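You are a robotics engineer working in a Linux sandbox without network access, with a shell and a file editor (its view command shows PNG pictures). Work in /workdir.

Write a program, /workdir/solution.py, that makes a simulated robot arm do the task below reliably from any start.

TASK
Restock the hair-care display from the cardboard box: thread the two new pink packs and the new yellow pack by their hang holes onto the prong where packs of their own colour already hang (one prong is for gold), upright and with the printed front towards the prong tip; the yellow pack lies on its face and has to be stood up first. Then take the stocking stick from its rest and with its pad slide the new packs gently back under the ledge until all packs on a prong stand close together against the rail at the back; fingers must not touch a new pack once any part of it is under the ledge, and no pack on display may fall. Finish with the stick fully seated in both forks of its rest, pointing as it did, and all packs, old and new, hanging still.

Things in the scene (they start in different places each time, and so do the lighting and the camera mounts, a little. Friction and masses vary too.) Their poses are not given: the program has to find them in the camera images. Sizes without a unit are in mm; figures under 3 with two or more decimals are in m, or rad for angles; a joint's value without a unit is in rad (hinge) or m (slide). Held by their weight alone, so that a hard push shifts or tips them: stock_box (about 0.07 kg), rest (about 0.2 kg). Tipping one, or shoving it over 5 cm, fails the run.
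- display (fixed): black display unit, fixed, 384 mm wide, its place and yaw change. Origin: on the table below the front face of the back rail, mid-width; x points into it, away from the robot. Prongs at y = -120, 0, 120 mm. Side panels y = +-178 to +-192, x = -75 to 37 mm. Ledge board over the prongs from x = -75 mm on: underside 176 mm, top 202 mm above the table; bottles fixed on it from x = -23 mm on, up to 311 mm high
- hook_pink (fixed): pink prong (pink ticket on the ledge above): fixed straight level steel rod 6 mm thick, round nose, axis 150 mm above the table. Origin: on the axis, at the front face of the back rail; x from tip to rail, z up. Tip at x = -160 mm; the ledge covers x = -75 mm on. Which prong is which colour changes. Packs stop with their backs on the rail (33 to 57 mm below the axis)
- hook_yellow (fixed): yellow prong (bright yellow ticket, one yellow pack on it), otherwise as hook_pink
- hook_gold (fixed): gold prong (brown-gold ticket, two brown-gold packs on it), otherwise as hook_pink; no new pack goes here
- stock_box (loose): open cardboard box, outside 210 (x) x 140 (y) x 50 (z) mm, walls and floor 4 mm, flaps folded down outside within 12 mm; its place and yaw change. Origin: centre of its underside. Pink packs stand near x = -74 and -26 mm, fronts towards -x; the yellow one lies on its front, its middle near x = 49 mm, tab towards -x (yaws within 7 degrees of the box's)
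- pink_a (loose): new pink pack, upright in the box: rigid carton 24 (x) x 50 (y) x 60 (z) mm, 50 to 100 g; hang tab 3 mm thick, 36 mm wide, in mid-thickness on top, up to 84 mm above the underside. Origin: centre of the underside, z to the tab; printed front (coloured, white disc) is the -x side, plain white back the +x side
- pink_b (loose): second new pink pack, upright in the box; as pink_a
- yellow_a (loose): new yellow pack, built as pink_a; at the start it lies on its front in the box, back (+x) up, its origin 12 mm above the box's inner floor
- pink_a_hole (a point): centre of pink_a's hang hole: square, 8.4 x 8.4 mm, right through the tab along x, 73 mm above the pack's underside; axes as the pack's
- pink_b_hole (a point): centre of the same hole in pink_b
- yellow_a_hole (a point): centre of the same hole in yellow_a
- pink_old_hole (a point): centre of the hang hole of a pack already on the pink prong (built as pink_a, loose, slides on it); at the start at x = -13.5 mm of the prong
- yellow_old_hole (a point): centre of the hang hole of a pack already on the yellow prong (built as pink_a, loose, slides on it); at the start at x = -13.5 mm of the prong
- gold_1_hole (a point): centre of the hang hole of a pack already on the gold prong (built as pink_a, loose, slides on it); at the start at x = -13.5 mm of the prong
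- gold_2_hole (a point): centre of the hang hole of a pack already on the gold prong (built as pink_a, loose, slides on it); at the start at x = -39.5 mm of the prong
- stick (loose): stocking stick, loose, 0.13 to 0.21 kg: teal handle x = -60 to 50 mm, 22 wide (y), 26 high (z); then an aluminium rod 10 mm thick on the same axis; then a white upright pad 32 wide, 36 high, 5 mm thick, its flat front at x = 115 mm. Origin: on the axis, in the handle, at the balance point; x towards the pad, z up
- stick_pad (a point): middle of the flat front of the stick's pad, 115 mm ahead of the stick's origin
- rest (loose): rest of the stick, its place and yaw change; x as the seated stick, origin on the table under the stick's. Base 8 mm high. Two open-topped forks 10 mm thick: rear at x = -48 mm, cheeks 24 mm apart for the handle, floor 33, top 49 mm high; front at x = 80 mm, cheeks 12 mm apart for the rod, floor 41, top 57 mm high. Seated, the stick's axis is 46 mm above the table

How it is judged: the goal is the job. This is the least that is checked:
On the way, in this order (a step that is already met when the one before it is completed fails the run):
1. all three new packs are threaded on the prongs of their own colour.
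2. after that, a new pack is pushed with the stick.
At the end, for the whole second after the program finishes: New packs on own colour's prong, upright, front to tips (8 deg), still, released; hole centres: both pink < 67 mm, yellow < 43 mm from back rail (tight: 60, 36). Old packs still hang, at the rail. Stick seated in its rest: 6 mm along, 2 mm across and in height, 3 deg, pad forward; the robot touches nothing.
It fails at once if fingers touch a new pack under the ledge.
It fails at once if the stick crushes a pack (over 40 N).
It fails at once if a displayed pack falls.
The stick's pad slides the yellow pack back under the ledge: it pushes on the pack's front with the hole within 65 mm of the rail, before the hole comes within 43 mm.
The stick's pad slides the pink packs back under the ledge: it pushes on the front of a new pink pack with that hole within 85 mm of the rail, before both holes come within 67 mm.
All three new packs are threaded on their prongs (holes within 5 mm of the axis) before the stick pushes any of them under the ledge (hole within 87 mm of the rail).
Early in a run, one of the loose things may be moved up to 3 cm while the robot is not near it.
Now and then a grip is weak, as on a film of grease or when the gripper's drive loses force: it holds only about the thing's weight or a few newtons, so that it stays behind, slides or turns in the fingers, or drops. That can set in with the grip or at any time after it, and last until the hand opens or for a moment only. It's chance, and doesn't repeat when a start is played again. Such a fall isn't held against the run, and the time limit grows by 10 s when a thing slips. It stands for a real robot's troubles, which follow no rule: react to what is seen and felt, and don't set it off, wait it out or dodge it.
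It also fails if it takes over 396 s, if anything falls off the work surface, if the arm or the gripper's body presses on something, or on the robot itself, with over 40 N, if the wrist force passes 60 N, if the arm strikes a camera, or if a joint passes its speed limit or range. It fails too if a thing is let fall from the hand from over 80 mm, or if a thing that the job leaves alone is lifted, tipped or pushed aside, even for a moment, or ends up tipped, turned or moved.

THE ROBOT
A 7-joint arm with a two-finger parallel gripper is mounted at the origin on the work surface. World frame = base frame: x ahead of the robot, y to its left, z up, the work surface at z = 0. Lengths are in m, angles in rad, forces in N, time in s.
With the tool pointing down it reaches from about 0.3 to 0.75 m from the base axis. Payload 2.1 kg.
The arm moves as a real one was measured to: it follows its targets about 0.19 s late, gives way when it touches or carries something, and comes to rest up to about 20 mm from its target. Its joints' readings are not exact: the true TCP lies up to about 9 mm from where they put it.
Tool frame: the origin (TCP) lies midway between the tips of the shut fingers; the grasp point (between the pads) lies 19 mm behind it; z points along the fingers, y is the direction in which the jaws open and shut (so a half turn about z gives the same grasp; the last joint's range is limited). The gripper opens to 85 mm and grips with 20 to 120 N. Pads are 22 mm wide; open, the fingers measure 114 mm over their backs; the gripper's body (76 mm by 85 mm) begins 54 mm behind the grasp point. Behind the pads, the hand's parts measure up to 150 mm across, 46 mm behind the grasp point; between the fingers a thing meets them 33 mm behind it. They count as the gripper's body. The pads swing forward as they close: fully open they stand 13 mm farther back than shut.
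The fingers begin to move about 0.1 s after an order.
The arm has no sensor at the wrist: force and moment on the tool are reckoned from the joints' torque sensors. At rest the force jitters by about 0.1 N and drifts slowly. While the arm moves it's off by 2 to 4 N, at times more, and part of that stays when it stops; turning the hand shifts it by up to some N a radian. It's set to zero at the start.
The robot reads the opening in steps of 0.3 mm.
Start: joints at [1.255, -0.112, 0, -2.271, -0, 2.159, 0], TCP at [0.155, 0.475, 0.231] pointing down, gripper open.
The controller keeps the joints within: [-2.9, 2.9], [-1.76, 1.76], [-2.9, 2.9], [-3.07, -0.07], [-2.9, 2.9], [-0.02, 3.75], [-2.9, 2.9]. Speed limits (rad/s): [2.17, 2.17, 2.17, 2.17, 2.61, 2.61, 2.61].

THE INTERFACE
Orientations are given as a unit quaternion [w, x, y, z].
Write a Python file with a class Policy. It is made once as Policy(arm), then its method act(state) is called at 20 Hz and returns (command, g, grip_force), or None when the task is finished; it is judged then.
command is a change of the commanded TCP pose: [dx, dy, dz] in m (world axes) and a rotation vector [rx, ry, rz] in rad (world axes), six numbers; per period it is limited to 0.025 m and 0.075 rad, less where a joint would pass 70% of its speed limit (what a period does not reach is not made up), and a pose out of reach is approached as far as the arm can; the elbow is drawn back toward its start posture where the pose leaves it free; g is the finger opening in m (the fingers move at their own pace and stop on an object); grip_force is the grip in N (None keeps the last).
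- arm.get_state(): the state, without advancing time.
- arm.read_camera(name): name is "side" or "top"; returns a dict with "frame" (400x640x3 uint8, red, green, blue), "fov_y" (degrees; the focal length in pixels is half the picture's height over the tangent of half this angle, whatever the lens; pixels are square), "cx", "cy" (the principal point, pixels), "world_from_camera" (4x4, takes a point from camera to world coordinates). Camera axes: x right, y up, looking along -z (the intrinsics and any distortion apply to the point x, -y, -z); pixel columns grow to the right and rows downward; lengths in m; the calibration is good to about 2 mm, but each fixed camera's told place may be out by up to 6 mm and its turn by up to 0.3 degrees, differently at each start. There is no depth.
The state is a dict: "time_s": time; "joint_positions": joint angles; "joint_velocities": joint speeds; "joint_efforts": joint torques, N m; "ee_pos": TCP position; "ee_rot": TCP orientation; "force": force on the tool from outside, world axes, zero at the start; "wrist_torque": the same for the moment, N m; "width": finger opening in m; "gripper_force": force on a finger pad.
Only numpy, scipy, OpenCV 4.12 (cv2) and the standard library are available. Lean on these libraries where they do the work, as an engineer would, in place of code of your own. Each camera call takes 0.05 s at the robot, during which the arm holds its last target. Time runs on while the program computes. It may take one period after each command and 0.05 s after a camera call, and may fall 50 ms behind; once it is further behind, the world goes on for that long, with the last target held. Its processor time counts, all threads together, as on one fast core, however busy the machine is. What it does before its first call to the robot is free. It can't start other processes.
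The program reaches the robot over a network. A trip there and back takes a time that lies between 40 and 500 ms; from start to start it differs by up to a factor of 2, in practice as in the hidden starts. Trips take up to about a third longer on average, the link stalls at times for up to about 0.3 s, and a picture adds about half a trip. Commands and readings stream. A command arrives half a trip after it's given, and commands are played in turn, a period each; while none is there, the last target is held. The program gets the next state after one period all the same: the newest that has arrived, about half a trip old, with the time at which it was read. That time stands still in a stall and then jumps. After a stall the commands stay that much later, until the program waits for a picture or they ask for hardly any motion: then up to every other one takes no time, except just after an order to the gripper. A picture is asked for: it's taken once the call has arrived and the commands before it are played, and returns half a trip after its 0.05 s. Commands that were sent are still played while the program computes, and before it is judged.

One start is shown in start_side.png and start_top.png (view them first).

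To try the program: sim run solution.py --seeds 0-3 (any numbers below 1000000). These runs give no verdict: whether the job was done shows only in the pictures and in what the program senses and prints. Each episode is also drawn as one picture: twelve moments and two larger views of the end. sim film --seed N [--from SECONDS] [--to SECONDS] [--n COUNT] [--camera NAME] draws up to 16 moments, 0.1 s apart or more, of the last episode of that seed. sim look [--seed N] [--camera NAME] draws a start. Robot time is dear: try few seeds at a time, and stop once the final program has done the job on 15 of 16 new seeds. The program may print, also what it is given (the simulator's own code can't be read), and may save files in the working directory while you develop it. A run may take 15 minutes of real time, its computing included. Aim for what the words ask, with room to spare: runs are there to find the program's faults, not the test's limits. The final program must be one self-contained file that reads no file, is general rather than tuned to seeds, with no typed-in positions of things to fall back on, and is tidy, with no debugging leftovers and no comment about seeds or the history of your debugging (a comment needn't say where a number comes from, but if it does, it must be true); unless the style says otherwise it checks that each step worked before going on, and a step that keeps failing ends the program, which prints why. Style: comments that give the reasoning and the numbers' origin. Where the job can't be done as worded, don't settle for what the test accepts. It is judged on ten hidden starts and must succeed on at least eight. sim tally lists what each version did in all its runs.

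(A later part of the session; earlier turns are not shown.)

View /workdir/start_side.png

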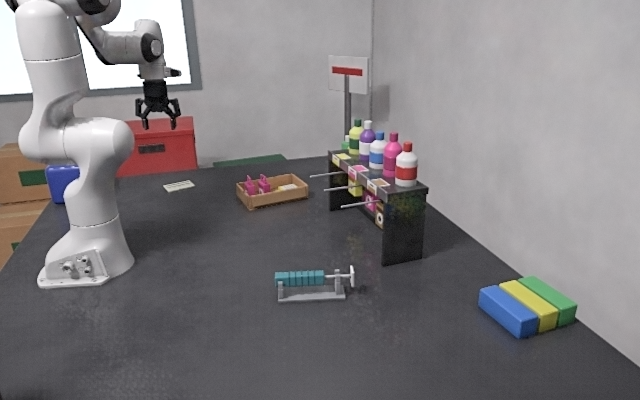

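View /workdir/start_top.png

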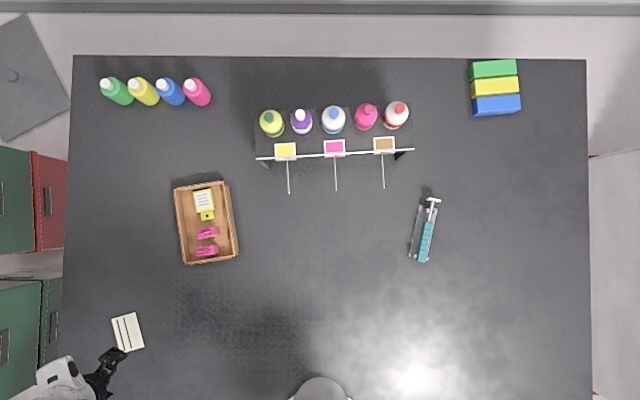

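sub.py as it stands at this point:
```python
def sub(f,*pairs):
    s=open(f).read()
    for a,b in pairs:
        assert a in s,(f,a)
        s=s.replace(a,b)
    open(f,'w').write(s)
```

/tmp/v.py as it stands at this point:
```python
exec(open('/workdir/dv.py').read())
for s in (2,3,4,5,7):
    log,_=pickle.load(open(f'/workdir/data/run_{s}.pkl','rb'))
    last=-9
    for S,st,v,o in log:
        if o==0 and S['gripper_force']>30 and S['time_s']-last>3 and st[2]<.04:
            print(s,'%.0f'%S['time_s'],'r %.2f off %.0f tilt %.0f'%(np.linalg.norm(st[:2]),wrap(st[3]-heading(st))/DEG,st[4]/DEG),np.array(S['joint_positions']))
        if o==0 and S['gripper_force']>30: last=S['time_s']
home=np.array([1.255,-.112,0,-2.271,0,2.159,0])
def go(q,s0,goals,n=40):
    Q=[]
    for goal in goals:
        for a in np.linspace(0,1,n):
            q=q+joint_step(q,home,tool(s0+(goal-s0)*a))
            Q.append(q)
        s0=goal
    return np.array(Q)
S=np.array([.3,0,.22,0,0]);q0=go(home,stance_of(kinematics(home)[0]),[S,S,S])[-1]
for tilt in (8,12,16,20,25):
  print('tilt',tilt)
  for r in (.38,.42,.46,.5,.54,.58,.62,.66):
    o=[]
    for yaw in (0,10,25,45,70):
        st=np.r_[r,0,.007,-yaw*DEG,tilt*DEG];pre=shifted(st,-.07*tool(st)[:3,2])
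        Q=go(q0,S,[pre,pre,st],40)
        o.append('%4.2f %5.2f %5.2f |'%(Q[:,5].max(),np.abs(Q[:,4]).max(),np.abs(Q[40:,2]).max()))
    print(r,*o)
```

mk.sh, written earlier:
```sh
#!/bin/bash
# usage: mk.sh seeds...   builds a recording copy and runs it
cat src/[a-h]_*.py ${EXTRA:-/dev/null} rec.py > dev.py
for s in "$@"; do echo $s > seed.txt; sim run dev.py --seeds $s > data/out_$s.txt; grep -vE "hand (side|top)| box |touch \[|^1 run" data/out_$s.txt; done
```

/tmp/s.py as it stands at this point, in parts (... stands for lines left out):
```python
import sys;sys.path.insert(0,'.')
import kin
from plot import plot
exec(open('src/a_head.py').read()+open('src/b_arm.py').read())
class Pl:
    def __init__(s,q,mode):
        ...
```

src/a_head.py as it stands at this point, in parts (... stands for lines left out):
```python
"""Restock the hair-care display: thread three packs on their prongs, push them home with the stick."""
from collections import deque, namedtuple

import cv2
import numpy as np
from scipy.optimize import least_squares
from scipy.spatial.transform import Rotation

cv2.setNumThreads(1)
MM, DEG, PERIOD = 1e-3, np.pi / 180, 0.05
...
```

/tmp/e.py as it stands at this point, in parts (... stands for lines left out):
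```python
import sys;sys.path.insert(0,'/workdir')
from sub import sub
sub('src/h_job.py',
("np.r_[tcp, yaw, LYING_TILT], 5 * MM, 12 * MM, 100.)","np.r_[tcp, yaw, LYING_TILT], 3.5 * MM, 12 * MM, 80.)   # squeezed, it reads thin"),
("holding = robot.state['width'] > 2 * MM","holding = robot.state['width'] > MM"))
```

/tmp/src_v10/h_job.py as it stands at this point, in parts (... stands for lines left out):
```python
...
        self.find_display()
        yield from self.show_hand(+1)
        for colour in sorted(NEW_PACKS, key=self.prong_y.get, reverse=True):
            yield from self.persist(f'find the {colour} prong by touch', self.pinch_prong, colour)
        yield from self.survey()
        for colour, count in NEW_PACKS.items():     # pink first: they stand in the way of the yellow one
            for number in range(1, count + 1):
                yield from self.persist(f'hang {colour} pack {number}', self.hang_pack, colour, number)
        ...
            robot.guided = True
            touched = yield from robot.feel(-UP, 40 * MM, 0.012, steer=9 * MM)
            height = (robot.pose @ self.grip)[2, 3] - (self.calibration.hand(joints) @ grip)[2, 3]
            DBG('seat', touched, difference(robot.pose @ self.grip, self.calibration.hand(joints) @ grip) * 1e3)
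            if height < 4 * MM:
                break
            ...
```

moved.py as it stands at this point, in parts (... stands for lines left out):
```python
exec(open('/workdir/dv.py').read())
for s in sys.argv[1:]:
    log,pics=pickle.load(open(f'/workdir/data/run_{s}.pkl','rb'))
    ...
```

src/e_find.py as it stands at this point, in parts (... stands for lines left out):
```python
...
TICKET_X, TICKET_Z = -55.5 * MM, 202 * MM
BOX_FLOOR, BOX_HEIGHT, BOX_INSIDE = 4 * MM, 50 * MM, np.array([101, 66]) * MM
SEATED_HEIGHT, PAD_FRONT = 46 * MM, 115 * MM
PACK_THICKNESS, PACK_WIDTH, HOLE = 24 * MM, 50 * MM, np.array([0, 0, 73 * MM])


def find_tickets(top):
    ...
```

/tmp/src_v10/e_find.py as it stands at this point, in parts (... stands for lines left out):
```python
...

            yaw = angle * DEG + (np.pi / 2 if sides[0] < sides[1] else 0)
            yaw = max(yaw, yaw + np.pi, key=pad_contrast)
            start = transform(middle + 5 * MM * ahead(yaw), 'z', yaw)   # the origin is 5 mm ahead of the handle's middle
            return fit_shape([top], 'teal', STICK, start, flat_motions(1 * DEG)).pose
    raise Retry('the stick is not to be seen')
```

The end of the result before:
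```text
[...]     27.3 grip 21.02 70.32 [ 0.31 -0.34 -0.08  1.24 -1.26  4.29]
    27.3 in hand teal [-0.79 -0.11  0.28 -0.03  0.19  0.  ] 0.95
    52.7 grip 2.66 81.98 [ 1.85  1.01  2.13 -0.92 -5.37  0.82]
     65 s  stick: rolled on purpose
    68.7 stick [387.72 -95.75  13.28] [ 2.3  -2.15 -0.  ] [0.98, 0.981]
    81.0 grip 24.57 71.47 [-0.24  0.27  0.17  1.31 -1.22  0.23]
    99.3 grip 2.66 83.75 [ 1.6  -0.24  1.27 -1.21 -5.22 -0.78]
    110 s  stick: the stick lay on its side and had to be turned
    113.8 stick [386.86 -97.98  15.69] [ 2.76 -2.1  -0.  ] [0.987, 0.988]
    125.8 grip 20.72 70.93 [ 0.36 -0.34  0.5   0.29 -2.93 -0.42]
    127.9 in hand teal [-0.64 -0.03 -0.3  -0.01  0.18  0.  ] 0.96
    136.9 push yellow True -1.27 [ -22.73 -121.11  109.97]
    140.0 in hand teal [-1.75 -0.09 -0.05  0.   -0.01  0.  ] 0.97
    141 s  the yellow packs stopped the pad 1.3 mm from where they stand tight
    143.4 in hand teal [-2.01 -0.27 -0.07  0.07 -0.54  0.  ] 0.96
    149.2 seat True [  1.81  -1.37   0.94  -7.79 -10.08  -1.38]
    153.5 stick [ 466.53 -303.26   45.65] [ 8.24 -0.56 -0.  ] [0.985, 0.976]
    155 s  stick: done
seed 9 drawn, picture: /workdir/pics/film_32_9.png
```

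```bash
cd /workdir && cat > /tmp/e.py <<'E'
import sys;sys.path.insert(0,'/workdir')
from sub import sub
sub('src/a_head.py',
('''"""Restock the hair-care display: thread three packs on their prongs, push them home with the stick."""
''','''"""Restock the hair-care display: thread three packs on their prongs, push them home with the stick.

The hole leaves 1.2 mm round the prong, while cameras and joints are each off by up to a centimetre. So
the cameras only find things, and the close fits are measured by touch: a prong's place by pinching it,
a hole's height by standing the pack on the table, the stick's seat by returning to where it was gripped.
Each step is checked by force, finger width or a picture, and is begun afresh if it went wrong.
"""
'''))
sub('src/h_job.py',
("""self.pinch_prong, colour)
        yield from self.survey()
""","""self.pinch_prong, colour)
        yield from self.persist('look over the table', self.survey)
"""))
E
python3 /tmp/e.py; cat > build.sh <<'E'
#!/bin/bash
cat src/[a-h]_*.py | grep -v '^ *DBG(' > solution.py
E
chmod +x build.sh; ./build.sh; grep -n DBG solution.py; awk 'length>120{print FILENAME": "FNR": "length}' solution.py; python3 -m pyflakes solution.py; python3 -c "import solution"; wc -l solution.py; sed -n '/the job$/,$p' solution.py | head -c 29500
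```

```bash
cd /workdir && sleep 2; sed -n '/the job$/,$p' solution.py | tail -c +29501
```

```text
solution.py: 494: 121
solution.py: 953: 126
solution.py: 1017: 121
solution.py: 1080: 130
solution.py: 1116: 123
solution.py: 1119: 123
solution.py: 1120: 129
solution.py: 1125: 121
solution.py: 1131: 127
solution.py: 1238: 124
solution.py: 1345: 121
solution.py:1179:9: local variable 'robot' is assigned to but never used
solution.py:1290:13: local variable 'touched' is assigned to but never used
1389 solution.py
# --------------------------------------------------------------------------------------- the job

NEW_PACKS = {'pink': 2, 'yellow': 1}
GRASP_POINT = 19 * MM       # behind the TCP
# A small lean keeps the wrist clear of the ledge and bottles. A large one straightens the wrist and
# makes the arm swing about, so it is used only where it is needed.
WORK_TILT, LYING_TILT, FULL_TILT = 12 * DEG, 25 * DEG, 28 * DEG
SURVEY = np.array([0.30, 0, 0.22, 0, 0])    # drawn in and up: from here the arm hides nothing from either camera
PUSH_HEIGHT = 113 * MM      # the pad then covers most of the rail's height (93 to 117) and stays 16 mm below the prong
PAD_CLEAR = PRONG_TIP - 15 * MM     # with the pad here the stick can pass sideways before the prongs and their packs
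TRIES = 6


class Job:
    """The task. Every step begins with an empty hand and fresh pictures, so that it can simply be done again."""

    def __init__(self, robot):
        self.robot, self.calibration = robot, robot.calibration
        self.top = self.side = self.box = None                  # from the last survey
        self.prong_y = {}                                       # by colour, in the display's frame
        self.pinches = {}                                       # by colour: the joints when shut on that prong
        self.hung = {colour: [] for colour in NEW_PACKS}        # x of the new packs in front of the ledge
        self.unpushed = []                                      # colours that the stick has still to push home
        self.expected = {}                                      # by colour: how a pack that was handled should rest
        self.troubled = False                                   # the present step has gone wrong before
        self.held = None                                        # colour of the thing last gripped
        self.grip = None                                        # its pose in the tool frame
        self.gripped_at = None                                  # the TCP's place when it was gripped
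        self.seated = None                                      # the stick in its rest, as the cameras saw it
        self.seat = None                                        # the same as the hand felt it: joints and grip

    def run(self):
        yield from self.robot.tick()
        self.find_display()
        yield from self.show_hand(+1)
        for colour in sorted(NEW_PACKS, key=self.prong_y.get, reverse=True):
            yield from self.persist(f'find the {colour} prong by touch', self.pinch_prong, colour)
        yield from self.persist('look over the table', self.survey)
        for colour, count in NEW_PACKS.items():     # pink first: they stand in the way of the yellow one
            for number in range(1, count + 1):
                yield from self.persist(f'hang {colour} pack {number}', self.hang_pack, colour, number)
        if any(len(self.hung[colour]) < count for colour, count in NEW_PACKS.items()):
            raise Failure('a pack that was hung is no longer on its prong')
        self.unpushed = sorted(NEW_PACKS, key=self.prong_y.get, reverse=True)
        yield from self.persist('push the packs home and seat the stick', self.use_stick)

    def persist(self, name, step, *arguments):
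        """Does a step, starting it afresh whenever it goes wrong."""
        for attempt in range(TRIES):
            self.troubled = attempt > 0
            try:
                if self.troubled:
                    yield from self.recover()
                yield from step(*arguments)
                return self.report(f'{name}: done')
            except Retry as trouble:
                self.report(f'{name}: {trouble}')
        raise Failure(f'could not {name} in {TRIES} tries')

    def report(self, news):
        print(f'{self.robot.state["time_s"]:3.0f} s  {news}')

    # ---- Places. They are worked out anew each time, as the calibration keeps improving.

    @property
    def display(self):
        return self.calibration.display()

    @property
    def inward(self):
        return self.display[:3, 0]

    def at_display(self, x, y, z):
        """A pose square to the display."""
        return self.display @ transform([x, y, z])

    def in_display(self, point):
        return apply(np.linalg.inv(self.display), point)

    def prong_line(self, colour):
        """The prong's y where the fingers felt it, which repeats to 0.2 mm whatever the calibration's error."""
        return self.in_display(self.calibration.hand(self.pinches[colour])[:3, 3])[1]

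    def hanging(self, colours=NEW_PACKS):
        height = PRONG_HEIGHT - HOLE[2] - 1.2 * MM      # the hole is 2.4 mm wider than the prong
        return [solid for colour in colours for x in self.hung[colour]
                for solid in placed(self.at_display(x, self.prong_y[colour], height), SHAPES[colour])]

    def surroundings(self, colour):
        """The hanging packs, as they matter when a pack of that colour is looked for beside them."""
        return self.hanging([colour]) + colourless(self.hanging(set(NEW_PACKS) - {colour}))

    def holding_at(self, pose):
        """The stance that puts the held thing at a pose."""
        return stance_of(pose @ np.linalg.inv(self.grip))

    def held_point(self, point):
        """Where a point of the held thing is now, in the display's frame."""
        return self.in_display(apply(self.robot.pose @ self.grip, point))

    def draw_back(self, excess, speed=0.08):
        """Moves straight out of the display by `excess`, if that is worth a move."""
        if excess > 3 * MM:
            yield from self.robot.move(shifted(self.robot.stance, -excess * self.inward), speed)

    # ---- Looking

    def find_display(self):
        robot = self.robot
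        top, side = robot.look('top'), robot.look('side')
        pixels, colours = find_tickets(top)
        self.prong_y = {colour: (i - 1) * PRONG_SPACING for i, colour in enumerate(colours)}
        self.calibration.saw_tickets(top, pixels)
        stick = find_level_stick(top, SEATED_HEIGHT)
        self.tie_cameras(top, side, 'teal', STICK_IN_REST, stick)
        self.calibration.saw_hand(side, robot.joints, robot.state['width'])

    def tie_cameras(self, top, side, colour, shape, pose, hiding=()):
        """Calibrates on a thing that the top camera has placed, by its known height, at `pose`."""
        fit = fit_shape([side], colour, shape, pose, side_motions(pose), hiding)
        if fit.score > 0.85:
            self.calibration.saw_twice(top, pose[:3, 3], side, fit.pose[:3, 3])
        for view in (top, side):
            view.pose = self.calibration.camera(view)

    def show_hand(self, side):
        """Holds the open hand out, left (+1) or right (-1), leaning enough for the top camera to see it."""
        robot, bearing = self.robot, side * 24 * DEG
        robot.opening = 0.085
        yield from robot.move(np.r_[0.46 * ahead(bearing) + 0.15 * UP, bearing, FULL_TILT])
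        yield from robot.wait(1)
        for name in ('top', 'side'):
            self.calibration.saw_hand(robot.look(name), robot.joints, robot.state['width'])

    def survey(self):
        robot = self.robot
        yield from robot.move(SURVEY, 0.2)
        yield from robot.wait(0.2)
        self.top, self.side = robot.look('top'), robot.look('side')
        self.box = find_box(self.top)
        for colour in NEW_PACKS:
            self.hung[colour] = find_hanging(self.top, self.side, colour, self.at_display(0, self.prong_y[colour], 0))

    def look_in_hand(self, others=()):
        """The held thing's pose in the tool frame as the side camera sees it."""
        robot, shape = self.robot, SHAPES[self.held]
        side = robot.look('side')
        side.backdrop = self.side
        hand = robot.pose
        hiding = placed(hand, hand_shape(robot.state['width'])) + list(others)

        def fit_turned(angle):      # about the grasp point
            pivot = transform([0, 0, -GRASP_POINT])
            start = hand @ pivot @ transform(axes='y', angles=angle * DEG) @ np.linalg.inv(pivot) @ self.grip
            return fit_shape([side], self.held, shape, start, gripped_motions(hand), hiding)

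        fit = fit_turned(0)
        if fit.score < 0.75:
            fit = max([fit] + [fit_turned(angle) for angle in (-25, 25, -50, 50, -80, 80)], key=lambda f: f.score)
        if fit.score < 0.6:
            raise Retry('it is not to be seen between the fingers')
        return np.linalg.inv(hand) @ fit.pose

    def check_grip(self, others=()):
        """The held thing must not have slid or turned by more than the side camera's own error."""
        seen = self.look_in_hand(others)
        # Only about half a pack shows beside the finger, but most of the stick's handle. The stick's limits
        # together move the pad by 14 mm, which still leaves it below the prong.
        middle, shift_limit, turn_limit = ([0, 0, 0], 6, 4) if self.held == 'teal' else ([0, 0, 30 * MM], 7, 10)
        slid = np.linalg.norm(apply(seen, middle) - apply(self.grip, middle)) / MM
        turned = np.linalg.norm(difference(seen, self.grip)[3:]) / DEG
        if slid > shift_limit or turned > turn_limit:
            self.grip = seen
            raise Retry(f'it slid {slid:.0f} mm and turned {turned:.0f} degrees in the fingers')

    # ---- Finding a prong by touch

    def pinch_prong(self, colour):
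        """Shuts the fingers lightly on the prong. The arm gives way until the hand is centred on it."""
        robot, y, sideways = self.robot, self.prong_y[colour], self.display[:3, 1]
        robot.opening = 0.04
        # The prong meets the pads 25 mm behind the tips, not far from where a held pack has its hole.
        before = np.r_[apply(self.display, [PRONG_TIP - 30 * MM, y, PRONG_HEIGHT - 25 * MM]), heading(self.inward), WORK_TILT]
        yield from robot.move(before)
        yield from robot.settle(3 * MM)
        self.calibration.saw_hand(robot.look('side'), robot.joints, robot.state['width'])
        if (yield from robot.feel(self.inward, 46 * MM, 0.035, 8.)):
            raise Retry('something is in the way')
        width = yield from robot.fingers(0, 20., across(sideways))
        joints = robot.joints
        robot.yield_along(sideways)
        yield from robot.fingers(0.04, free=NONE_FREE)
        yield from robot.move(before, 0.08)
        if not (3.5 * MM < width < 6.5 * MM and self.calibration.pinched_prong(joints, y)):
            raise Retry(f'the fingers shut to {width / MM:.1f} mm, not on the 6 mm prong')
        self.pinches[colour] = joints

    # ---- Picking up and setting down

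    def pick(self, colour, pose, stance, width, clearance, force):
        """Comes down along the fingers and grips the thing at `pose`, which is `width` wide."""
        robot, fingers = self.robot, tool(stance)[:3, 2]
        robot.opening = width + 2 * clearance
        yield from robot.move(shifted(stance, -0.07 * fingers))
        yield from robot.settle(2 * MM)
        self.calibration.saw_hand(robot.look('side'), robot.joints, robot.state['width'])
        if (yield from robot.feel(fingers, 0.07, 0.035, 6.)):
            raise Retry('the fingers met something on the way down')
        yield from robot.settle(1 * MM)
        closed = yield from robot.fingers(0, force, NONE_FREE)
        # The pads centre the thing and square it, so only where it lies between them is left to the pictures.
        hand = robot.pose
        self.held, self.gripped_at = colour, hand[:3, 3]
        self.grip = np.linalg.inv(tool(np.r_[hand[:3, 3], stance[3], stance_of(hand)[4]])) @ pose
        self.grip[1, 3] = 0
        if abs(closed - width) > 2.5 * MM:
            yield from robot.fingers(width + 2 * clearance)
            raise Retry(f'the fingers shut to {closed / MM:.0f} mm, not {width / MM:.0f}')
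        robot.held_width, robot.guided = closed, False

    def release(self, wider):
        robot = self.robot
        robot.held_width, robot.guided = None, False
        yield from robot.wait(0.3, NONE_FREE)
        yield from robot.fingers(min(0.085, robot.state['width'] + wider), free=NONE_FREE)

    def pick_pack(self, colour, pack, stance):
        robot, boxed = self.robot, in_box(self.box, stance[:3])
        width = PACK_THICKNESS if pack.way in ('on left', 'on right') else PACK_WIDTH
        # The box is barely wider than the knuckles, so in it the fingers open less.
        yield from self.pick(colour, pack.pose, stance, width, (8 if boxed else 12) * MM, 50.)
        # Carried low, a pack that slips has not far to fall; yet it clears the rim even if it sinks 25 mm.
        yield from robot.move(shifted(robot.stance, UP * (BOX_HEIGHT + 25 * MM if boxed else 20 * MM)), 0.07)
        yield from self.leave_box()

    def overlap_with_prongs(self, stance):
        """How far the hand's body, 43 mm round its axis, would reach past a line 12 mm before the prong tips."""
        fingers = tool(stance)[:3, 2]
        x, y, _ = self.in_display(stance[:3] + fingers * (PRONG_HEIGHT - stance[2]) / fingers[2])
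        return x + 55 * MM - PRONG_TIP if abs(y) < DISPLAY_HALF_WIDTH else 0

    def fetch(self, colour, pack, distance):
        """Brings a pack that has fallen below the prongs that far out, with the hand leaning away from them."""
        robot, inward, middle = self.robot, heading(self.inward), apply(pack.pose, [0, 0, 30 * MM])
        self.expected[colour] = (pack.way, pack.yaw)
        if pack.way == 'upright':
            yield from self.pick_pack(colour, pack, np.r_[middle, inward + wrap(2 * (pack.yaw - inward)) / 2, FULL_TILT])
            yield from self.draw_back(distance)
            yield from self.put_down()
        else:
            # It may lie at any angle, so it is not gripped but dragged: the shut fingers press on its top,
            # just inside the nearest corner. Their lowest edge is 10 mm nearer and 5 mm lower than the TCP.
            corners = [corner for corner in apply(pack.pose, CARTON.points) if corner[2] > middle[2]]
            corner = min(corners, key=lambda point: point @ self.inward)
            spot = corner + 0.3 * (np.mean(corners, axis=0) - corner)
            above = np.r_[spot + 10 * MM * self.inward + 12 * MM * UP, inward, FULL_TILT]
            fingers, robot.opening = tool(above)[:3, 2], 0
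            yield from robot.move(shifted(above, -0.05 * fingers))
            yield from robot.settle(3 * MM)
            if (yield from robot.feel(fingers, 0.05, 0.035, 6.)) or not (yield from robot.feel(-UP, 0.025, 0.02)):
                raise Retry('the fingers did not come down on the fallen pack')
            yield from robot.move(shifted(robot.stance, -8 * MM * UP), free=across(UP))      # about 5 N
            yield from robot.move(within_reach(shifted(robot.stance, -distance * self.inward))[0], 0.05, across(UP))
            yield from robot.wait(0.5, across(UP))
        yield from self.withdraw()

    def leave_box(self):
        """If the hand is over the box, moves it out sideways at the same height, keeping away from the prongs."""
        robot = self.robot
        x, y, z = apply(np.linalg.inv(self.box), robot.stance[:3])
        if y > -0.125 and abs(x) < 0.15:
            beside = apply(self.box, [min(x, -0.03), -0.14, z])
            beside -= self.inward * max(0, self.in_display(beside)[0] - PRONG_TIP + 0.09)
            yield from robot.move(np.r_[beside, robot.stance[3], np.clip(robot.stance[4], -WORK_TILT, WORK_TILT)], 0.13)

    def touch_table(self):
        """Lowers the held thing, from about 30 mm up, until it meets the table."""
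        self.robot.guided = True
        if not (yield from self.robot.feel(-UP, 48 * MM, 0.02)):    # the arm gives 7 mm before it feels 5 N
            raise Retry('it did not meet the table')
        self.robot.guided = False

    def stand_up(self, colour):
        """Sets the held pack upright on bare table, side-on to the display, where it can be gripped afresh."""
        robot = self.robot
        # The hand ends up nearly level if the pack was lying. It then reaches in from the left, along
        # the display's front, where there is room for the wrist; so it first turns, and only then leans.
        tilt = np.arctan2(self.grip[0, 2], -self.grip[2, 2])       # that which makes the pack's z point up
        # Any flatter, the wrist could meet the box. A pack let go up to 20 degrees off upright rights itself.
        tilt = np.clip(tilt, -65 * DEG, 65 * DEG)
        yaw = heading(self.inward) + (90 if tilt < 0 else -70) * DEG    # -90 would take joint 7 to its limit
        spot = apply(self.display, [PRONG_TIP - 0.14, -0.05, 0.067])    # between box and rest, clear of the prongs
        self.expected[colour] = ('upright', heading((tool(np.r_[spot, yaw, tilt]) @ self.grip)[:3, 0]))
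        yield from robot.move(np.r_[spot, yaw, 0])
        yield from self.set_down(np.r_[spot, yaw, tilt])

    def set_down(self, stance):
        """Puts the held thing on the table below a stance and takes the hand off it."""
        yield from self.robot.move(stance)
        yield from self.robot.settle(2 * MM)
        yield from self.touch_table()
        yield from self.release(24 * MM)
        yield from self.withdraw()

    def withdraw(self):
        """Takes the open hand off a thing, back along the fingers and then up."""
        robot = self.robot
        yield from robot.move(shifted(robot.stance, -0.06 * tool(robot.stance)[:3, 2]), 0.08)
        if robot.stance[2] < 0.12:
            yield from robot.move(np.r_[robot.stance[:2], 0.13, robot.stance[3], np.clip(robot.stance[4], -WORK_TILT, WORK_TILT)])

    # ---- Hanging a pack

    def hang_pack(self, colour, number):
        """Ends with `number` new packs of the colour seen hanging."""
        if len(self.hung[colour]) < number:     # a try that was broken off may yet have left it on the prong
            yield from self.take_upright(colour)
            yield from self.measure_height(colour)
            yield from self.thread(colour)
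            yield from self.survey()
        if len(self.hung[colour]) < number:
            raise Retry('the pack is not on the prong')

    def take_upright(self, colour):
        """Ends with a pack in the fingers, upright and with its front to the hand."""
        for _ in range(5):      # at worst: fetch it out twice, stand it up, turn it round, take it
            pack = self.choose_pack(colour)
            stance, turned_round = within_reach(pack_grasp(pack))
            overlap = self.overlap_with_prongs(stance)
            if overlap > 0:
                yield from self.fetch(colour, pack, overlap + 25 * MM)
            else:
                yield from self.pick_pack(colour, pack, stance)
                if pack.way == 'upright' and not turned_round:
                    self.expected[colour] = ('upright', heading(self.inward))
                    return
                yield from self.stand_up(colour)
            yield from self.survey()
        raise Retry('the pack will not stand up')

    def choose_pack(self, colour):
        expected = [('upright' if colour == 'pink' else 'on front', heading(self.box[:3, 0]))]
        expected += [self.expected[colour]] if colour in self.expected else []

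        def look():
            return find_packs(self.top, self.side, colour, self.box, self.display, self.hanging(), expected, self.troubled)

        packs = look()
        if self.held is None and packs and not self.troubled:     # the untouched packs tie the cameras together at the box
            both = placed(np.linalg.inv(packs[0].pose), [solid for pack in packs for solid in placed(pack.pose, SHAPES[colour])])
            self.tie_cameras(self.top, self.side, colour, both, packs[0].pose, placed(self.box, BOX_WALLS))
            packs = look()
        if not packs:
            raise Retry('no loose pack of that colour is to be seen')
        return min(packs, key=lambda pack: in_box(self.box, pack.pose[:3, 3]))      # a stray one first: it is in the way

    def measure_height(self, colour):
        """Touches the held pack to the table near its prong: its hole is then just 77 mm below the prong."""
        robot = self.robot
        # A little towards the middle, as the box or the rest can stand close to the outer prongs.
        yield from robot.move(self.holding_at(self.at_display(PRONG_TIP - 35 * MM, 0.6 * self.prong_y[colour], 30 * MM)), 0.13)
        yield from robot.settle(2 * MM)
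        self.check_grip()
        yield from self.touch_table()
        pack = robot.pose @ self.grip
        error = apply(pack, CARTON.points)[:, 2].min()
        if abs(error) > 8 * MM:
            raise Retry('the pack has slid in the fingers')
        self.grip = np.linalg.inv(robot.pose) @ displaced(pack, np.r_[-error * UP, 0, 0, 0])

    def thread(self, colour):
        """Slides the held pack onto its prong and lets go, well short of the ledge."""
        robot = self.robot
        # 28 mm on, a pack is safe from slipping off, and one that it pushes ahead stops 21 mm short of the ledge.
        depth, run_up = 28 * MM, 10 * MM
        yield from robot.move(shifted(robot.stance, 55 * MM * UP), 0.08)
        # The prong's round nose takes in errors of about 2.5 mm; if it misses, the places round about are tried.
        for dy, dz in [(0, 0), (0, 2.5), (0, -2.5), (2.5, 0), (-2.5, 0)]:
            start = self.holding_at(self.at_display(PRONG_TIP - run_up, self.prong_line(colour) + dy * MM,
                                                    PRONG_HEIGHT - HOLE[2] + dz * MM))
            yield from robot.move(start, 0.05)
            yield from robot.settle(0.6 * MM)
            if dy or dz:
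                self.check_grip(self.surroundings(colour))
            robot.guided = True
            blocked = yield from robot.feel(self.inward, run_up + depth, 0.012, steer=run_up)
            hole = self.held_point(HOLE)
            if not blocked or hole[0] > PRONG_TIP + 15 * MM:
                break
            robot.guided = False
        else:
            raise Retry('the prong does not find the hole')
        # A pack that sank in the fingers could have passed under the prong, so the prong must be felt to
        # carry it. A weak grip gives way instead; then the camera has to show the hole on the prong.
        carried = yield from robot.feel(-UP, 14 * MM, 0.015, 3.5, steer=-np.inf)
        if not carried:
            self.hung[colour] = [max(x, hole[0] + PACK_THICKNESS) for x in self.hung[colour]]
            self.grip = self.look_in_hand(self.surroundings(colour))
            hole = self.held_point(HOLE)
            if hole[0] < PRONG_TIP + 8 * MM or abs(hole[2] - PRONG_HEIGHT) > 7 * MM:
                raise Retry('the hole is not on the prong')
        yield from self.release(16 * MM)
        yield from self.draw_back(65 * MM, 0.07)

    # ---- The stick

    def use_stick(self):
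        """Takes the stick from wherever it is, pushes what is still to be pushed, and puts it in its rest."""
        robot = self.robot
        if self.seated is None:
            stick = find_level_stick(self.top, SEATED_HEIGHT)
            self.tie_cameras(self.top, self.side, 'teal', STICK_IN_REST, stick)
            yield from self.show_hand(-1)
            for view in (self.top, self.side):
                view.pose = self.calibration.camera(view)
            self.seated = stick = find_stick(self.top, self.side)
        else:
            stick = find_stick(self.top, self.side)
        if self.unpushed or not self.is_seated(stick):
            yield from self.pick_stick(stick)
            if self.robot.held_width > 23 * MM:     # the handle is 22 mm wide and 26 high; widths read 1 mm short
                yield from self.roll_stick()
                raise Retry('the stick lay on its side and had to be turned')
            while self.unpushed:
                yield from self.push(self.unpushed[0])
                self.unpushed.pop(0)
            yield from self.seat_stick()
            yield from self.survey()
        self.unpushed = [colour for colour in NEW_PACKS if self.hung[colour]]
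        if self.unpushed:
            raise Retry('there are still packs in front of the ledge')
        if not self.is_seated(find_stick(self.top, self.side)):
            raise Retry('the stick is not seated in its rest')

    def is_seated(self, stick):
        """On top of a fork's cheeks the stick would be 8 mm high and pitched by 7 degrees."""
        error = difference(np.linalg.inv(self.seated) @ stick, np.eye(4))
        return np.all(np.abs(error[:3]) < 4 * MM) and np.linalg.norm(error[3:]) < 2.5 * DEG

    def pick_stick(self, stick):
        robot, yaw, in_rest = self.robot, heading(stick[:3, 0]), self.is_seated(stick)
        # At the balance point, so that its weight does not turn it, unless the hand would then meet a prong.
        along = 0
        if abs(self.in_display(stick[:3, 3])[1]) < DISPLAY_HALF_WIDTH:
            along = -np.clip(self.in_display(stick[:3, 3])[0] - PRONG_TIP + 35 * MM, 0, 25 * MM)
        tcp = apply(stick, [along, 0, 3 * MM]) + GRASP_POINT * tool([0, 0, 0, yaw, WORK_TILT])[:3, 2]
        tcp[2] = max(tcp[2], 6 * MM)
        stance, turned_round = within_reach(np.r_[tcp, yaw, WORK_TILT])
        if turned_round:
            raise Failure('the stick points at the robot, and joint 7 cannot turn it round')
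        yield from self.pick('teal', stick, stance, 23 * MM, 10 * MM, 70.)
        robot.stance = stance_of(robot.pose)
        if in_rest:
            # Coming back to these joint angles finds the forks' 1 mm of play, whatever the calibration's error.
            self.grip = self.look_in_hand(placed(stick, REAR_CHEEKS))
            self.seated, self.seat = stick, (robot.joints, self.grip)   # anew each time: a grip can nudge the rest
            yield from robot.move(shifted(robot.stance, 22 * MM * UP), 0.015)   # slowly, not to drag the rest
        yield from robot.move(shifted(robot.stance, 25 * MM * UP), 0.06)

    def roll_stick(self):
        """A stick that fell on its side would not fit the rear fork. It is laid on bare table and turned by its pad."""
        robot, pad_x, y = self.robot, PRONG_TIP - 0.09, -0.05
        yield from self.clear_prongs()
        yield from self.set_down(self.holding_at(self.at_display(pad_x - PAD_FRONT, y, 45 * MM)))
        # The fingers take the pad's two faces, just above the rod. After 70 degrees it falls the rest of the way.
        lying, yaw = self.at_display(pad_x - PAD_FRONT, y, 16 * MM), heading(self.inward) + np.pi / 2
        tcp = apply(lying, [PAD_FRONT - 2.5 * MM, 0, 0]) - 8 * MM * tool([0, 0, 0, yaw, LYING_TILT])[:3, 2]
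        yield from self.pick('teal', lying, np.r_[tcp, yaw, LYING_TILT], 3.5 * MM, 12 * MM, 80.)   # squeezed, it reads thin
        yield from robot.move(shifted(robot.stance, 20 * MM * UP), 0.05)
        yield from self.set_down(np.r_[robot.stance[:4], LYING_TILT - 70 * DEG])

    def stick_stance(self, pad_x, y):
        return self.holding_at(self.at_display(pad_x - PAD_FRONT, y, PUSH_HEIGHT))

    def clear_prongs(self):
        yield from self.draw_back(self.held_point([PAD_FRONT, 0, 0])[0] - PAD_CLEAR)

    def push(self, colour):
        """Slides one prong's packs back with the pad until they stand against the rail."""
        robot, y = self.robot, self.prong_line(colour)
        home = -(NEW_PACKS[colour] + 1) * PACK_THICKNESS        # of the front pack's face, with one old pack behind
        yield from self.clear_prongs()
        yield from robot.move(self.stick_stance(PAD_CLEAR, y), 0.13)
        yield from robot.settle(2 * MM)
        self.check_grip()
        # Sliding takes about 1 N. The last stretch is slow, so that the force stays below 10 N despite the delay.
        slow = 10 * MM
        stopped = yield from robot.feel(self.inward, home - slow - PAD_CLEAR, 0.025, 7., pause=False)
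        stopped = stopped or (yield from robot.feel(self.inward, slow + 18 * MM, 0.01))
        gap = home - self.held_point([PAD_FRONT, 0, 0])[0]
        yield from self.draw_back(8 * MM, 0.02)
        yield from robot.move(self.stick_stance(PAD_CLEAR, y), 0.08)
        yield from robot.settle(3 * MM)
        self.check_grip()
        if not stopped or abs(gap) > 6 * MM:
            raise Retry(f'the pad did not meet the {colour} packs at the rail ({gap / MM:.0f} mm off)')
        self.report(f'the {colour} packs stopped the pad {abs(gap) / MM:.1f} mm from where they stand tight')

    def seat_stick(self):
        """Lowers the stick into its forks, allowing for any shift between the pads, and lets go."""
        robot, (joints, grip) = self.robot, self.seat

        def over_seat(side, height):
            return self.holding_at(self.calibration.hand(joints) @ grip @ transform([0, side, height]))

        yield from self.clear_prongs()
        above = over_seat(0, 50 * MM)
        if np.linalg.norm((above - robot.stance)[:2]) > 0.06:      # keep the pad before the prongs on the way there
            excess = self.in_display(apply(tool(above) @ self.grip, [PAD_FRONT, 0, 0]))[0] - PAD_CLEAR
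            yield from robot.move(np.r_[robot.stance[:2], above[2:]], 0.1)
            yield from robot.move(shifted(above, -max(0, excess) * self.inward), 0.13)
        yield from robot.move(above, 0.06)
        yield from robot.settle(1.5 * MM)
        for side in (0, 1.3, -1.3, 2.6, -2.6):
            self.grip = self.look_in_hand()
            # The forks are 16 mm deep.
            yield from robot.move(over_seat(si
```

```text
de * MM, 25 * MM), 0.04)
            yield from robot.settle(0.5 * MM)
            robot.guided = True
            touched = yield from robot.feel(-UP, 40 * MM, 0.012, steer=9 * MM)
            height = (robot.pose @ self.grip)[2, 3] - (self.calibration.hand(joints) @ grip)[2, 3]
            if height < 4 * MM:
                break
            yield from robot.move(over_seat(side * MM, 30 * MM), 0.04)
            yield from robot.wait(0.6)
        else:
            raise Retry('the stick does not go into its forks')
        yield from self.release(20 * MM)
        yield from self.withdraw()

    # ---- Starting afresh

    def recover(self):
        """Puts down whatever is still held, takes the hand out of the way and looks again."""
        robot = self.robot
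        holding, robot.held_width = robot.held_width, None
        robot.stance[:3] = robot.pose[:3, 3]
        if holding and robot.state['width'] < holding - 3 * MM:
            # The fingers are closing, but they may yet catch a pack's tab or the stick's rod.
            yield from robot.wait(1)
            holding = robot.state['width'] > MM
        if holding and np.linalg.norm(robot.stance[:3] - self.gripped_at) < 5 * MM:
            yield from self.release(16 * MM)        # it has not left its place yet
        elif holding:
            robot.held_width, robot.guided = robot.state['width'], True     # go on watching for a drop
            yield from (self.seat_stick() if self.can_seat() else self.put_down())
        x, y, z = self.in_display(robot.stance[:3])
        if abs(y) < DISPLAY_HALF_WIDTH and z > 0.06:    # among the prongs: straight out
            yield from self.draw_back(x - PRONG_TIP + 45 * MM)
        if robot.stance[2] < 0.09:
            yield from self.withdraw()
        yield from self.survey()

    def can_seat(self):
        """Whether the stick is near its rest, held by the handle, and level enough to be offered to the forks."""
        if self.held != 'teal' or not 19 * MM < self.robot.held_width < 23 * MM:
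            return False
        if np.linalg.norm((self.robot.pose - self.seated)[:2, 3]) > 0.09:
            return False
        try:
            self.grip = self.look_in_hand()
        except Retry:
            return False
        return abs((self.robot.pose @ self.grip)[2, 0]) < np.sin(12 * DEG)

    def put_down(self):
        """Lowers the held thing where it came from or else on bare table, and lets go."""
        robot = self.robot
        if np.linalg.norm((robot.stance[:3] - self.gripped_at)[:2]) > 15 * MM:
            yield from self.leave_box()
            reach = PAD_FRONT if self.held == 'teal' else 35 * MM       # of the thing, ahead of the TCP
            yield from self.draw_back(self.in_display(robot.stance[:3])[0] + reach - PAD_CLEAR)
            x, y, z = self.in_display(robot.stance[:3])
            if abs(y) > 0.075:      # box and rest can stand close to the outer prongs
                yield from robot.move(np.r_[apply(self.display, [x, np.clip(y, -0.07, 0.07), z]), robot.stance[3:]], 0.1)
        # A weak grip may give way without a force that can be felt: stop before the palm meets the tab.
        yield from robot.feel(-UP, max(robot.stance[2] - min(self.gripped_at[2], 20 * MM), MM), 0.03)
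        yield from self.release(16 * MM)


def pack_grasp(pack):
    """The stance in which to grip a resting pack."""
    if pack.way == 'upright':
        # The finger tips end flush with the pack's back, and the tab stays 15 mm short of the palm.
        tcp = apply(pack.pose, [-3 * MM, 0, 46 * MM]) + GRASP_POINT * tool([0, 0, 0, pack.yaw, WORK_TILT])[:3, 2]
        return np.r_[tcp, pack.yaw, WORK_TILT]
    # From the tab's end, as the hand must still be above the table after a quarter turn. With the tips
    # no lower than 5 mm below the pack's middle, the knuckles stay just above the box's rim.
    return np.r_[apply(pack.pose, [0, 0, 37 * MM]) - 5 * MM * UP, pack.yaw, LYING_TILT]


def within_reach(stance):
    """The like of a low stance that the joints allow, and whether the hand had to be turned half round."""
    bearing = heading(stance)
    offset = wrap(stance[3] - bearing)
    if abs(offset) > 2.2:       # joint 7 reaches 2.9, and a lean can use up 0.6 of that
        return np.r_[stance[:3], bearing + wrap(offset + np.pi), -stance[4]], True
    # Fingers that lean outwards straighten the wrist, and then joints 5 and 7 swing about. By the kinematics
    # that sets in at 8 degrees when 0.38 m from the base axis, and at 26 degrees when 0.62 m from it.
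    outwards = np.interp(np.linalg.norm(stance[:2]), [0.28, 0.38, 0.62, 0.7], [0, 8, 26, 32]) * DEG
    return np.r_[stance[:3], bearing + offset, min(stance[4], outwards / max(np.cos(offset), 0.01))], False


class Policy:
    def __init__(self, arm):
        self.arm, self.robot, self.steps = arm, None, None

    def act(self, state):
        try:
            if self.steps is None:
                self.robot = Robot(self.arm, state)
                self.steps = Job(self.robot).run()
                return next(self.steps)
            return self.steps.send(state)
        except (Failure, Retry) as reason:
            print('giving up:', reason)
        except StopIteration:
            pass
        return None
```

```bash
cd /workdir && export OMP_NUM_THREADS=1 OPENBLAS_NUM_THREADS=1; python3 moved.py 5 7 9 6 8 2>&1 | cut -c1-200; cat > /tmp/v.py <<'E'
exec(open('/workdir/dv.py').read())
for f in sorted(glob.glob('/workdir/data/g_*.pkl')):
    d=pickle.load(open(f,'rb'))
    if isinstance(d,dict): sh=d
    else: sh=[x for x in d if isinstance(x,dict) and 'top' in x][0] if any(isinstance(x,dict) and 'top' in x for x in d) else None
    if sh is None: print(type(d),[type(x) for x in d]);break
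    T=View('top',sh['top']);S=View('side',sh['side']);cal=Calibration();px,cols=find_tickets(T);cal.saw_tickets(T,px);B=find_box(T);Bi=np.linalg.inv(B)
    o=[]
    for c,w in (('pink','upright'),('yellow','on front')):
        o+=[(apply(Bi,apply(p.pose,[0,0,.03]))[:2]*1e3).round() for p in find_packs(T,S,c,B,cal.display(),[],[(w,heading(B[:3,0]))],False)]
    print(f[-8:],cal.values[-3:],*o)
E
python3 /tmp/v.py
```

```text
seed 5
  0 [491.97 289.42] 8.7 [ 479.27 -312.06] -4.2 [418. 272.] [469. 281.] [525. 284.]
  5 [492.01 289.21] 8.7 [ 479.24 -312.04] -4.1 [418. 272.] [469. 281.] [525. 284.]
  20 [492.15 289.5 ] 8.5 [ 479.41 -312.04] -4.1 [418. 272.] [469. 280.] [525. 284.]
  43 [492.31 289.49] 8.4 [ 479.37 -312.04] -4.2 [469. 280.] [524. 284.]
seed 7
  0 [504.98 286.2 ] -13.6 [ 453.3  -285.36] -2.6 [542. 766.] [434. 297.] [481. 297.] [533. 264.]
  5 [505.37 286.16] -13.9 [ 453.34 -285.45] -2.7 [544. 766.] [434. 298.] [481. 297.] [533. 264.]
  14 [505.24 286.17] -13.6 [ 453.46 -285.43] -2.7 [543. 766.] [434. 298.] [481. 297.] [533. 264.]
  17 [505.15 286.04] -13.9 [ 453.54 -285.49] -2.8 [544. 766.] [434. 298.] [481. 297.] [533. 264.]
seed 9
  0 [520.77 291.  ] -10.8 [ 470.81 -300.43] 7.3 [449. 297.] [496. 299.] [555. 270.]
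  5 [520.62 291.19] -11.0 [ 470.8  -300.36] 7.3 [449. 297.] [496. 299.] [555. 269.]
  15 [520.56 291.08] -11.0 [ 471.44 -300.36] 7.2 [450. 297.] [496. 299.] [554. 270.]
  19 [520.8  290.99] -10.9 [ 471.38 -300.31] 7.4 [450. 297.] [496. 299.] [554. 269.]
seed 6
  0 [515.4  301.39] 13.9 [ 455.48 -322.82] 9.0 [545. 765.] [439. 289.] [494. 288.] [550. 288.]
  7 [515.06 300.58] 13.5 [ 455.63 -322.81] 8.9 [546. 765.] [439. 288.] [494. 288.] [550. 289.]
  8 [515.28 300.69] 13.3 [ 455.6  -322.82] 9.0 [545. 765.] [439. 288.] [494. 288.] [550. 288.]
  15 [515.79 301.32] 13.9 [ 455.41 -322.83] 8.9 [546. 765.] [439. 289.] [494. 288.] [555. 288.]
seed 8
  0 [485.91 279.07] -1.2 [ 449.45 -295.29] 2.0 [413. 285.] [461. 287.] [522. 270.]
  6 [485.83 279.05] -1.2 [ 449.4  -295.32] 2.0 [413. 285.] [460. 287.] [521. 270.]
  8 [485.87 279.11] -1.3 [ 449.38 -295.35] 2.0 [412. 285.] [460. 286.] [520. 270.]
  14 [486.13 278.63] -1.4 [ 449.34 -295.31] 2.0 [413. 284.] [461. 287.] [522. 269.]
Traceback (most recent call last):
  File "/tmp/v.py", line 7, in <module>
    T=View('top',sh['top']);S=View('side',sh['side']);cal=Calibration();px,cols=find_tickets(T);cal.saw_tickets(T,px);B=find_box(T);Bi=np.linalg.inv(B)
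  File "<string>", line 267, in __init__
TypeError: list indices must be integers or slices, not str
```

```bash
cd /workdir && cat > /tmp/e.py <<'E'
import sys;sys.path.insert(0,'/workdir')
from sub import sub
s=open('src/h_job.py').read()
a=s.index("    def overlap_with_prongs(");b=s.index("    def leave_box(")
s=s[:a]+s[b:]
a=s.index("    # ---- Hanging a pack")
s=s[:a]+'''    # ---- Packs that have fallen or been moved to where the usual grip has no room

    def overlap_with_prongs(self, stance):
        """How far the hand's body, 43 mm round its axis, would reach past a line 12 mm before the prong tips."""
        fingers = tool(stance)[:3, 2]
        x, y, _ = self.in_display(stance[:3] + fingers * (PRONG_HEIGHT - stance[2]) / fingers[2])
        return x + 55 * MM - PRONG_TIP if abs(y) < DISPLAY_HALF_WIDTH else 0

    def meets_rim(self, stance):
        """Whether a finger would come down on the box's rim. Opened for a pack, their backs are 92 mm apart."""
        backs = [(x * MM, y * MM, z * MM) for x in (-11, 11) for y in (-46, 46) for z in (0, -20)]
        spread = np.abs(apply(np.linalg.inv(self.box) @ tool(stance), backs)[:, :2])
        return in_box(self.box, stance[:3]) and np.any(spread > BOX_INSIDE)

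    def fetch_from_prongs(self, colour, pack, distance):
        """Brings a pack out from below the prongs, with the hand leaning away from them."""
        if pack.way == 'upright':
            inward = heading(self.inward)
            yaw = inward + wrap(2 * (pack.yaw - inward)) / 2        # by its front or its back, whichever is nearer
            yield from self.pick_pack(colour, pack, np.r_[apply(pack.pose, MIDDLE), yaw, FULL_TILT])
            yield from self.draw_back(distance)
            yield from self.put_down()
            yield from self.withdraw()
        else:
            corners = upper_corners(pack)
            nearest = min(corners, key=lambda corner: corner @ self.inward)
            yield from self.drag(0.7 * nearest + 0.3 * corners.mean(axis=0), FULL_TILT, -distance * self.inward)

    def fetch_from_wall(self, colour, pack):
        """Takes an upright pack out by the 14 mm that stand above the rim; draws a lying one inwards."""
        if pack.way == 'upright':
            stance, _ = within_reach(np.r_[apply(pack.pose, [0, 0, 47 * MM]), pack.yaw, 0])
            yield from self.pick_pack(colour, pack, stance)
            yield from self.stand_up(colour)
        else:
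            spot = upper_corners(pack).mean(axis=0)
            place = apply(np.linalg.inv(self.box), spot)
            roomy = np.clip(place, [-0.04, 0, 0], [0.06, 0, 1])     # on the box's centre line, clear of its ends
            yield from self.drag(spot, WORK_TILT, apply(self.box, roomy) - spot)

    def drag(self, spot, tilt, shift):
        """Presses the shut fingers on a spot of a lying pack's top and pulls it along, at whatever angle it lies."""
        robot, lean = self.robot, tool([0, 0, 0, heading(self.inward), tilt])
        robot.opening = 0
        # The edge of the finger tips that touches is 11 mm from the TCP. It starts 7 mm above the pack.
        above = np.r_[spot + 11 * MM * lean[:3, 0] + 7 * MM * UP, heading(self.inward), tilt]
        yield from robot.move(shifted(above, -0.05 * lean[:3, 2]))
        yield from robot.settle(3 * MM)
        if (yield from robot.feel(lean[:3, 2], 0.05, 0.035, 6.)) or not (yield from robot.feel(-UP, 0.025, 0.02)):
            raise Retry('the fingers did not come down on the pack')
        yield from robot.move(shifted(robot.stance, -8 * MM * UP), free=across(UP))      # about 5 N
        yield from robot.move(within_reach(shifted(robot.stance, shift))[0], 0.05, across(UP))
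        yield from robot.wait(0.5, across(UP))
        yield from self.withdraw()

'''+s[a:]
open('src/h_job.py','w').write(s)
sub('src/h_job.py',
('''            if overlap > 0:
                yield from self.fetch(colour, pack, overlap + 25 * MM)
            else:
''','''            self.expected[colour] = (pack.way, pack.yaw)
            if overlap > 0:
                yield from self.fetch_from_prongs(colour, pack, overlap + 25 * MM)
            elif self.meets_rim(stance):
                yield from self.fetch_from_wall(colour, pack)
            else:
'''),
("raise Retry('the pack will not stand up')","raise Retry('the pack cannot be brought upright into the open')"),
("else ([0, 0, 30 * MM], 7, 10)","else (MIDDLE, 7, 10)"),
('''def within_reach(stance):''','''def upper_corners(pack):
    corners = apply(pack.pose, CARTON.points)
    return corners[corners[:, 2] > corners[:, 2].mean()]


def within_reach(stance):'''),
('''        before = np.r_[apply(self.display, [PRONG_TIP - 30 * MM, y, PRONG_HEIGHT - 25 * MM]), heading(self.inward), WORK_TILT]
''','''        tcp = apply(self.display, [PRONG_TIP - 30 * MM, y, PRONG_HEIGHT - 25 * MM])
        before = np.r_[tcp, heading(self.inward), WORK_TILT]
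'''),
('''            yield from robot.move(np.r_[beside, robot.stance[3], np.clip(robot.stance[4], -WORK_TILT, WORK_TILT)], 0.13)
''','''            yield from robot.move(righted(beside, robot.stance), 0.13)
'''),
('''            yield from robot.move(np.r_[robot.stance[:2], 0.13, robot.stance[3], np.clip(robot.stance[4], -WORK_TILT, WORK_TILT)])
''','''            yield from robot.move(righted([*robot.stance[:2], 0.13], robot.stance))
'''),
('''def pack_grasp(pack):''','''def righted(position, stance):
    """The stance at another position, leaning no more than usual."""
    return np.r_[position, stance[3], np.clip(stance[4], -WORK_TILT, WORK_TILT)]


def pack_grasp(pack):'''),
('''            return find_packs(self.top, self.side, colour, self.box, self.display, self.hanging(), expected, self.troubled)
''','''            return find_packs(self.top, self.side, colour, self.box, self.display, self.hanging(),
                              expected, self.troubled)
'''),
('''        if self.held is None and packs and not self.troubled:     # the untouched packs tie the cameras together at the box
            both = placed(np.linalg.inv(packs[0].pose), [solid for pack in packs for solid in placed(pack.pose, SHAPES[colour])])
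            self.tie_cameras(self.top, self.side, colour, both, packs[0].pose, placed(self.box, BOX_WALLS))
''','''        if packs and self.held is None and not self.troubled:       # untouched packs tie the cameras at the box
            pose, solids = packs[0].pose, [solid for pack in packs for solid in placed(pack.pose, SHAPES[colour])]
            self.tie_cameras(self.top, self.side, colour, placed(np.linalg.inv(pose), solids), pose,
                             placed(self.box, BOX_WALLS))
'''),
("pack.pose[:3, 3]))      # a stray one first: it is in the way","pack.pose[:3, 3]))      # a stray one first"),
('''        yield from robot.move(self.holding_at(self.at_display(PRONG_TIP - 35 * MM, 0.6 * self.prong_y[colour], 30 * MM)), 0.13)
''','''        above = self.at_display(PRONG_TIP - 35 * MM, 0.6 * self.prong_y[colour], 30 * MM)
        yield from robot.move(self.holding_at(above), 0.13)
'''),
('''        yield from self.pick('teal', lying, np.r_[tcp, yaw, LYING_TILT], 3.5 * MM, 12 * MM, 80.)   # squeezed, it reads thin
''','''        thickness = 3.5 * MM        # the pad's 5 mm read less in a hard grip
        yield from self.pick('teal', lying, np.r_[tcp, yaw, LYING_TILT], thickness, 12 * MM, 80.)
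'''),
('''                yield from robot.move(np.r_[apply(self.display, [x, np.clip(y, -0.07, 0.07), z]), robot.stance[3:]], 0.1)
''','''                bare = apply(self.display, [x, np.clip(y, -0.07, 0.07), z])
                yield from robot.move(np.r_[bare, robot.stance[3:]], 0.1)
'''),
('''puts it in its rest."""
        robot = self.robot
''','''puts it in its rest."""
'''),
("            touched = yield from robot.feel(-UP, 40 * MM","            yield from robot.feel(-UP, 40 * MM"),("DBG('seat', touched, ","DBG('seat', "),
("# The prong's round nose takes in errors of about 2.5 mm; if it misses, the places round about are tried.","# The prong's round nose takes in errors of 3 to 4 mm; if it misses, the places round about are tried."),
("[(0, 0), (0, 2.5), (0, -2.5), (2.5, 0), (-2.5, 0)]","[(0, 0), (0, 3.5), (0, -3.5), (3.5, 0), (-3.5, 0)]"),
("""The prong's y where the fingers felt it, which repeats to 0.2 mm whatever the calibration's error.""","""The prong's y as the fingers felt it: the calibration's error cancels when the hand comes back there."""),
("# Sliding takes about 1 N. The last stretch is slow, so that the force stays below 10 N despite the delay.","# Sliding takes about 1 N. The last stretch is slow, so that despite the delay the force stays far below 40 N."),
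)
sub('src/e_find.py',
("PACK_THICKNESS, PACK_WIDTH, HOLE = 24 * MM, 50 * MM, np.array([0, 0, 73 * MM])\n","PACK_THICKNESS, PACK_WIDTH = 24 * MM, 50 * MM\nMIDDLE, HOLE = np.array([0, 0, 30 * MM]), np.array([0, 0, 73 * MM])     # of a pack: its carton's, and its hang hole\n"),
("   # the origin is 5 mm ahead of the handle's middle","   # the handle's middle is at x = -5 mm"))
E
python3 /tmp/e.py; ./build.sh; awk 'length>120{print FILENAME": "FNR": "length}' solution.py; python3 -m pyflakes solution.py
cat > /tmp/x.py <<'E'
_hp=Job.hang_pack;_done=[]
def _stage(s,colour,z,d):
    pack=s.choose_pack(colour);r=s.robot;Y=s.box[:3,1]*np.sign(d);m=apply(pack.pose,MIDDLE);m[2]=z
    st=np.r_[m-.038*Y,pack.yaw,0];r.opening=0
    yield from r.move(shifted(st,.08*UP));yield from r.settle(.002);yield from r.move(st,.04);yield from r.settle(.002)
    yield from r.move(shifted(st,(abs(d)+.005)*Y),.02);yield from r.wait(1);yield from r.move(shifted(r.stance,-.005*Y));yield from s.withdraw();yield from s.survey()
    print('staged',apply(np.linalg.inv(s.box),apply(s.choose_pack(colour).pose,MIDDLE))*1e3)
def _h(s,c,n):
    if (c,n) not in _done and n==1:
        _done.append((c,n));yield from _stage(s,c,.022,-.027 if c=='pink' else .027)
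    yield from _hp(s,c,n)
Job.hang_pack=_h
def _us(s): yield from s.robot.tick()
Job.use_stick=_us
E
EXTRA=/tmp/x.py ./mk.sh 10 >/dev/null; cut -c1-200 data/out_10.txt | grep -vE "hanging|hand (side|top)|touch \["
```

```text
seed 10: stopped at 36.79 s: the force at the wrist passed 60 N (36.79 s, 0.2 s of it while the program computed)
  peaks (forces smoothed over 0.04 s; joint_speed as a share of its limit): {'wrist_N': 60.01, 'joint_speed': 0.43}
  printed:
    0.0 tie teal [-1.54 -0.24  5.58] 0.98
    10.9 pinch 5.33 [-143.17   -2.18  123.64]
     12 s  find the yellow prong by touch: done
    17.7 pinch 5.03 [-143.31 -120.3   123.89]
     19 s  find the pink prong by touch: done
    20.9 box [479.71 288.08] -7.42
     22 s  look over the table: done
    20.9 pack pink 204 upright [403.88 300.41   4.  ] -3.46 0.96
    20.9 pack pink 182 upright [450.2  286.04   4.  ] -8.60 0.98
    20.9 tie pink [-0.02  0.    0.48] 0.97
    20.9 pack pink 204 upright [403.87 300.41   4.  ] -3.49 0.96
    20.9 pack pink 182 upright [450.18 285.91   4.  ] -8.45 0.98
seed 10 drawn, picture: /workdir/pics/film_33_10.png
1 run
```

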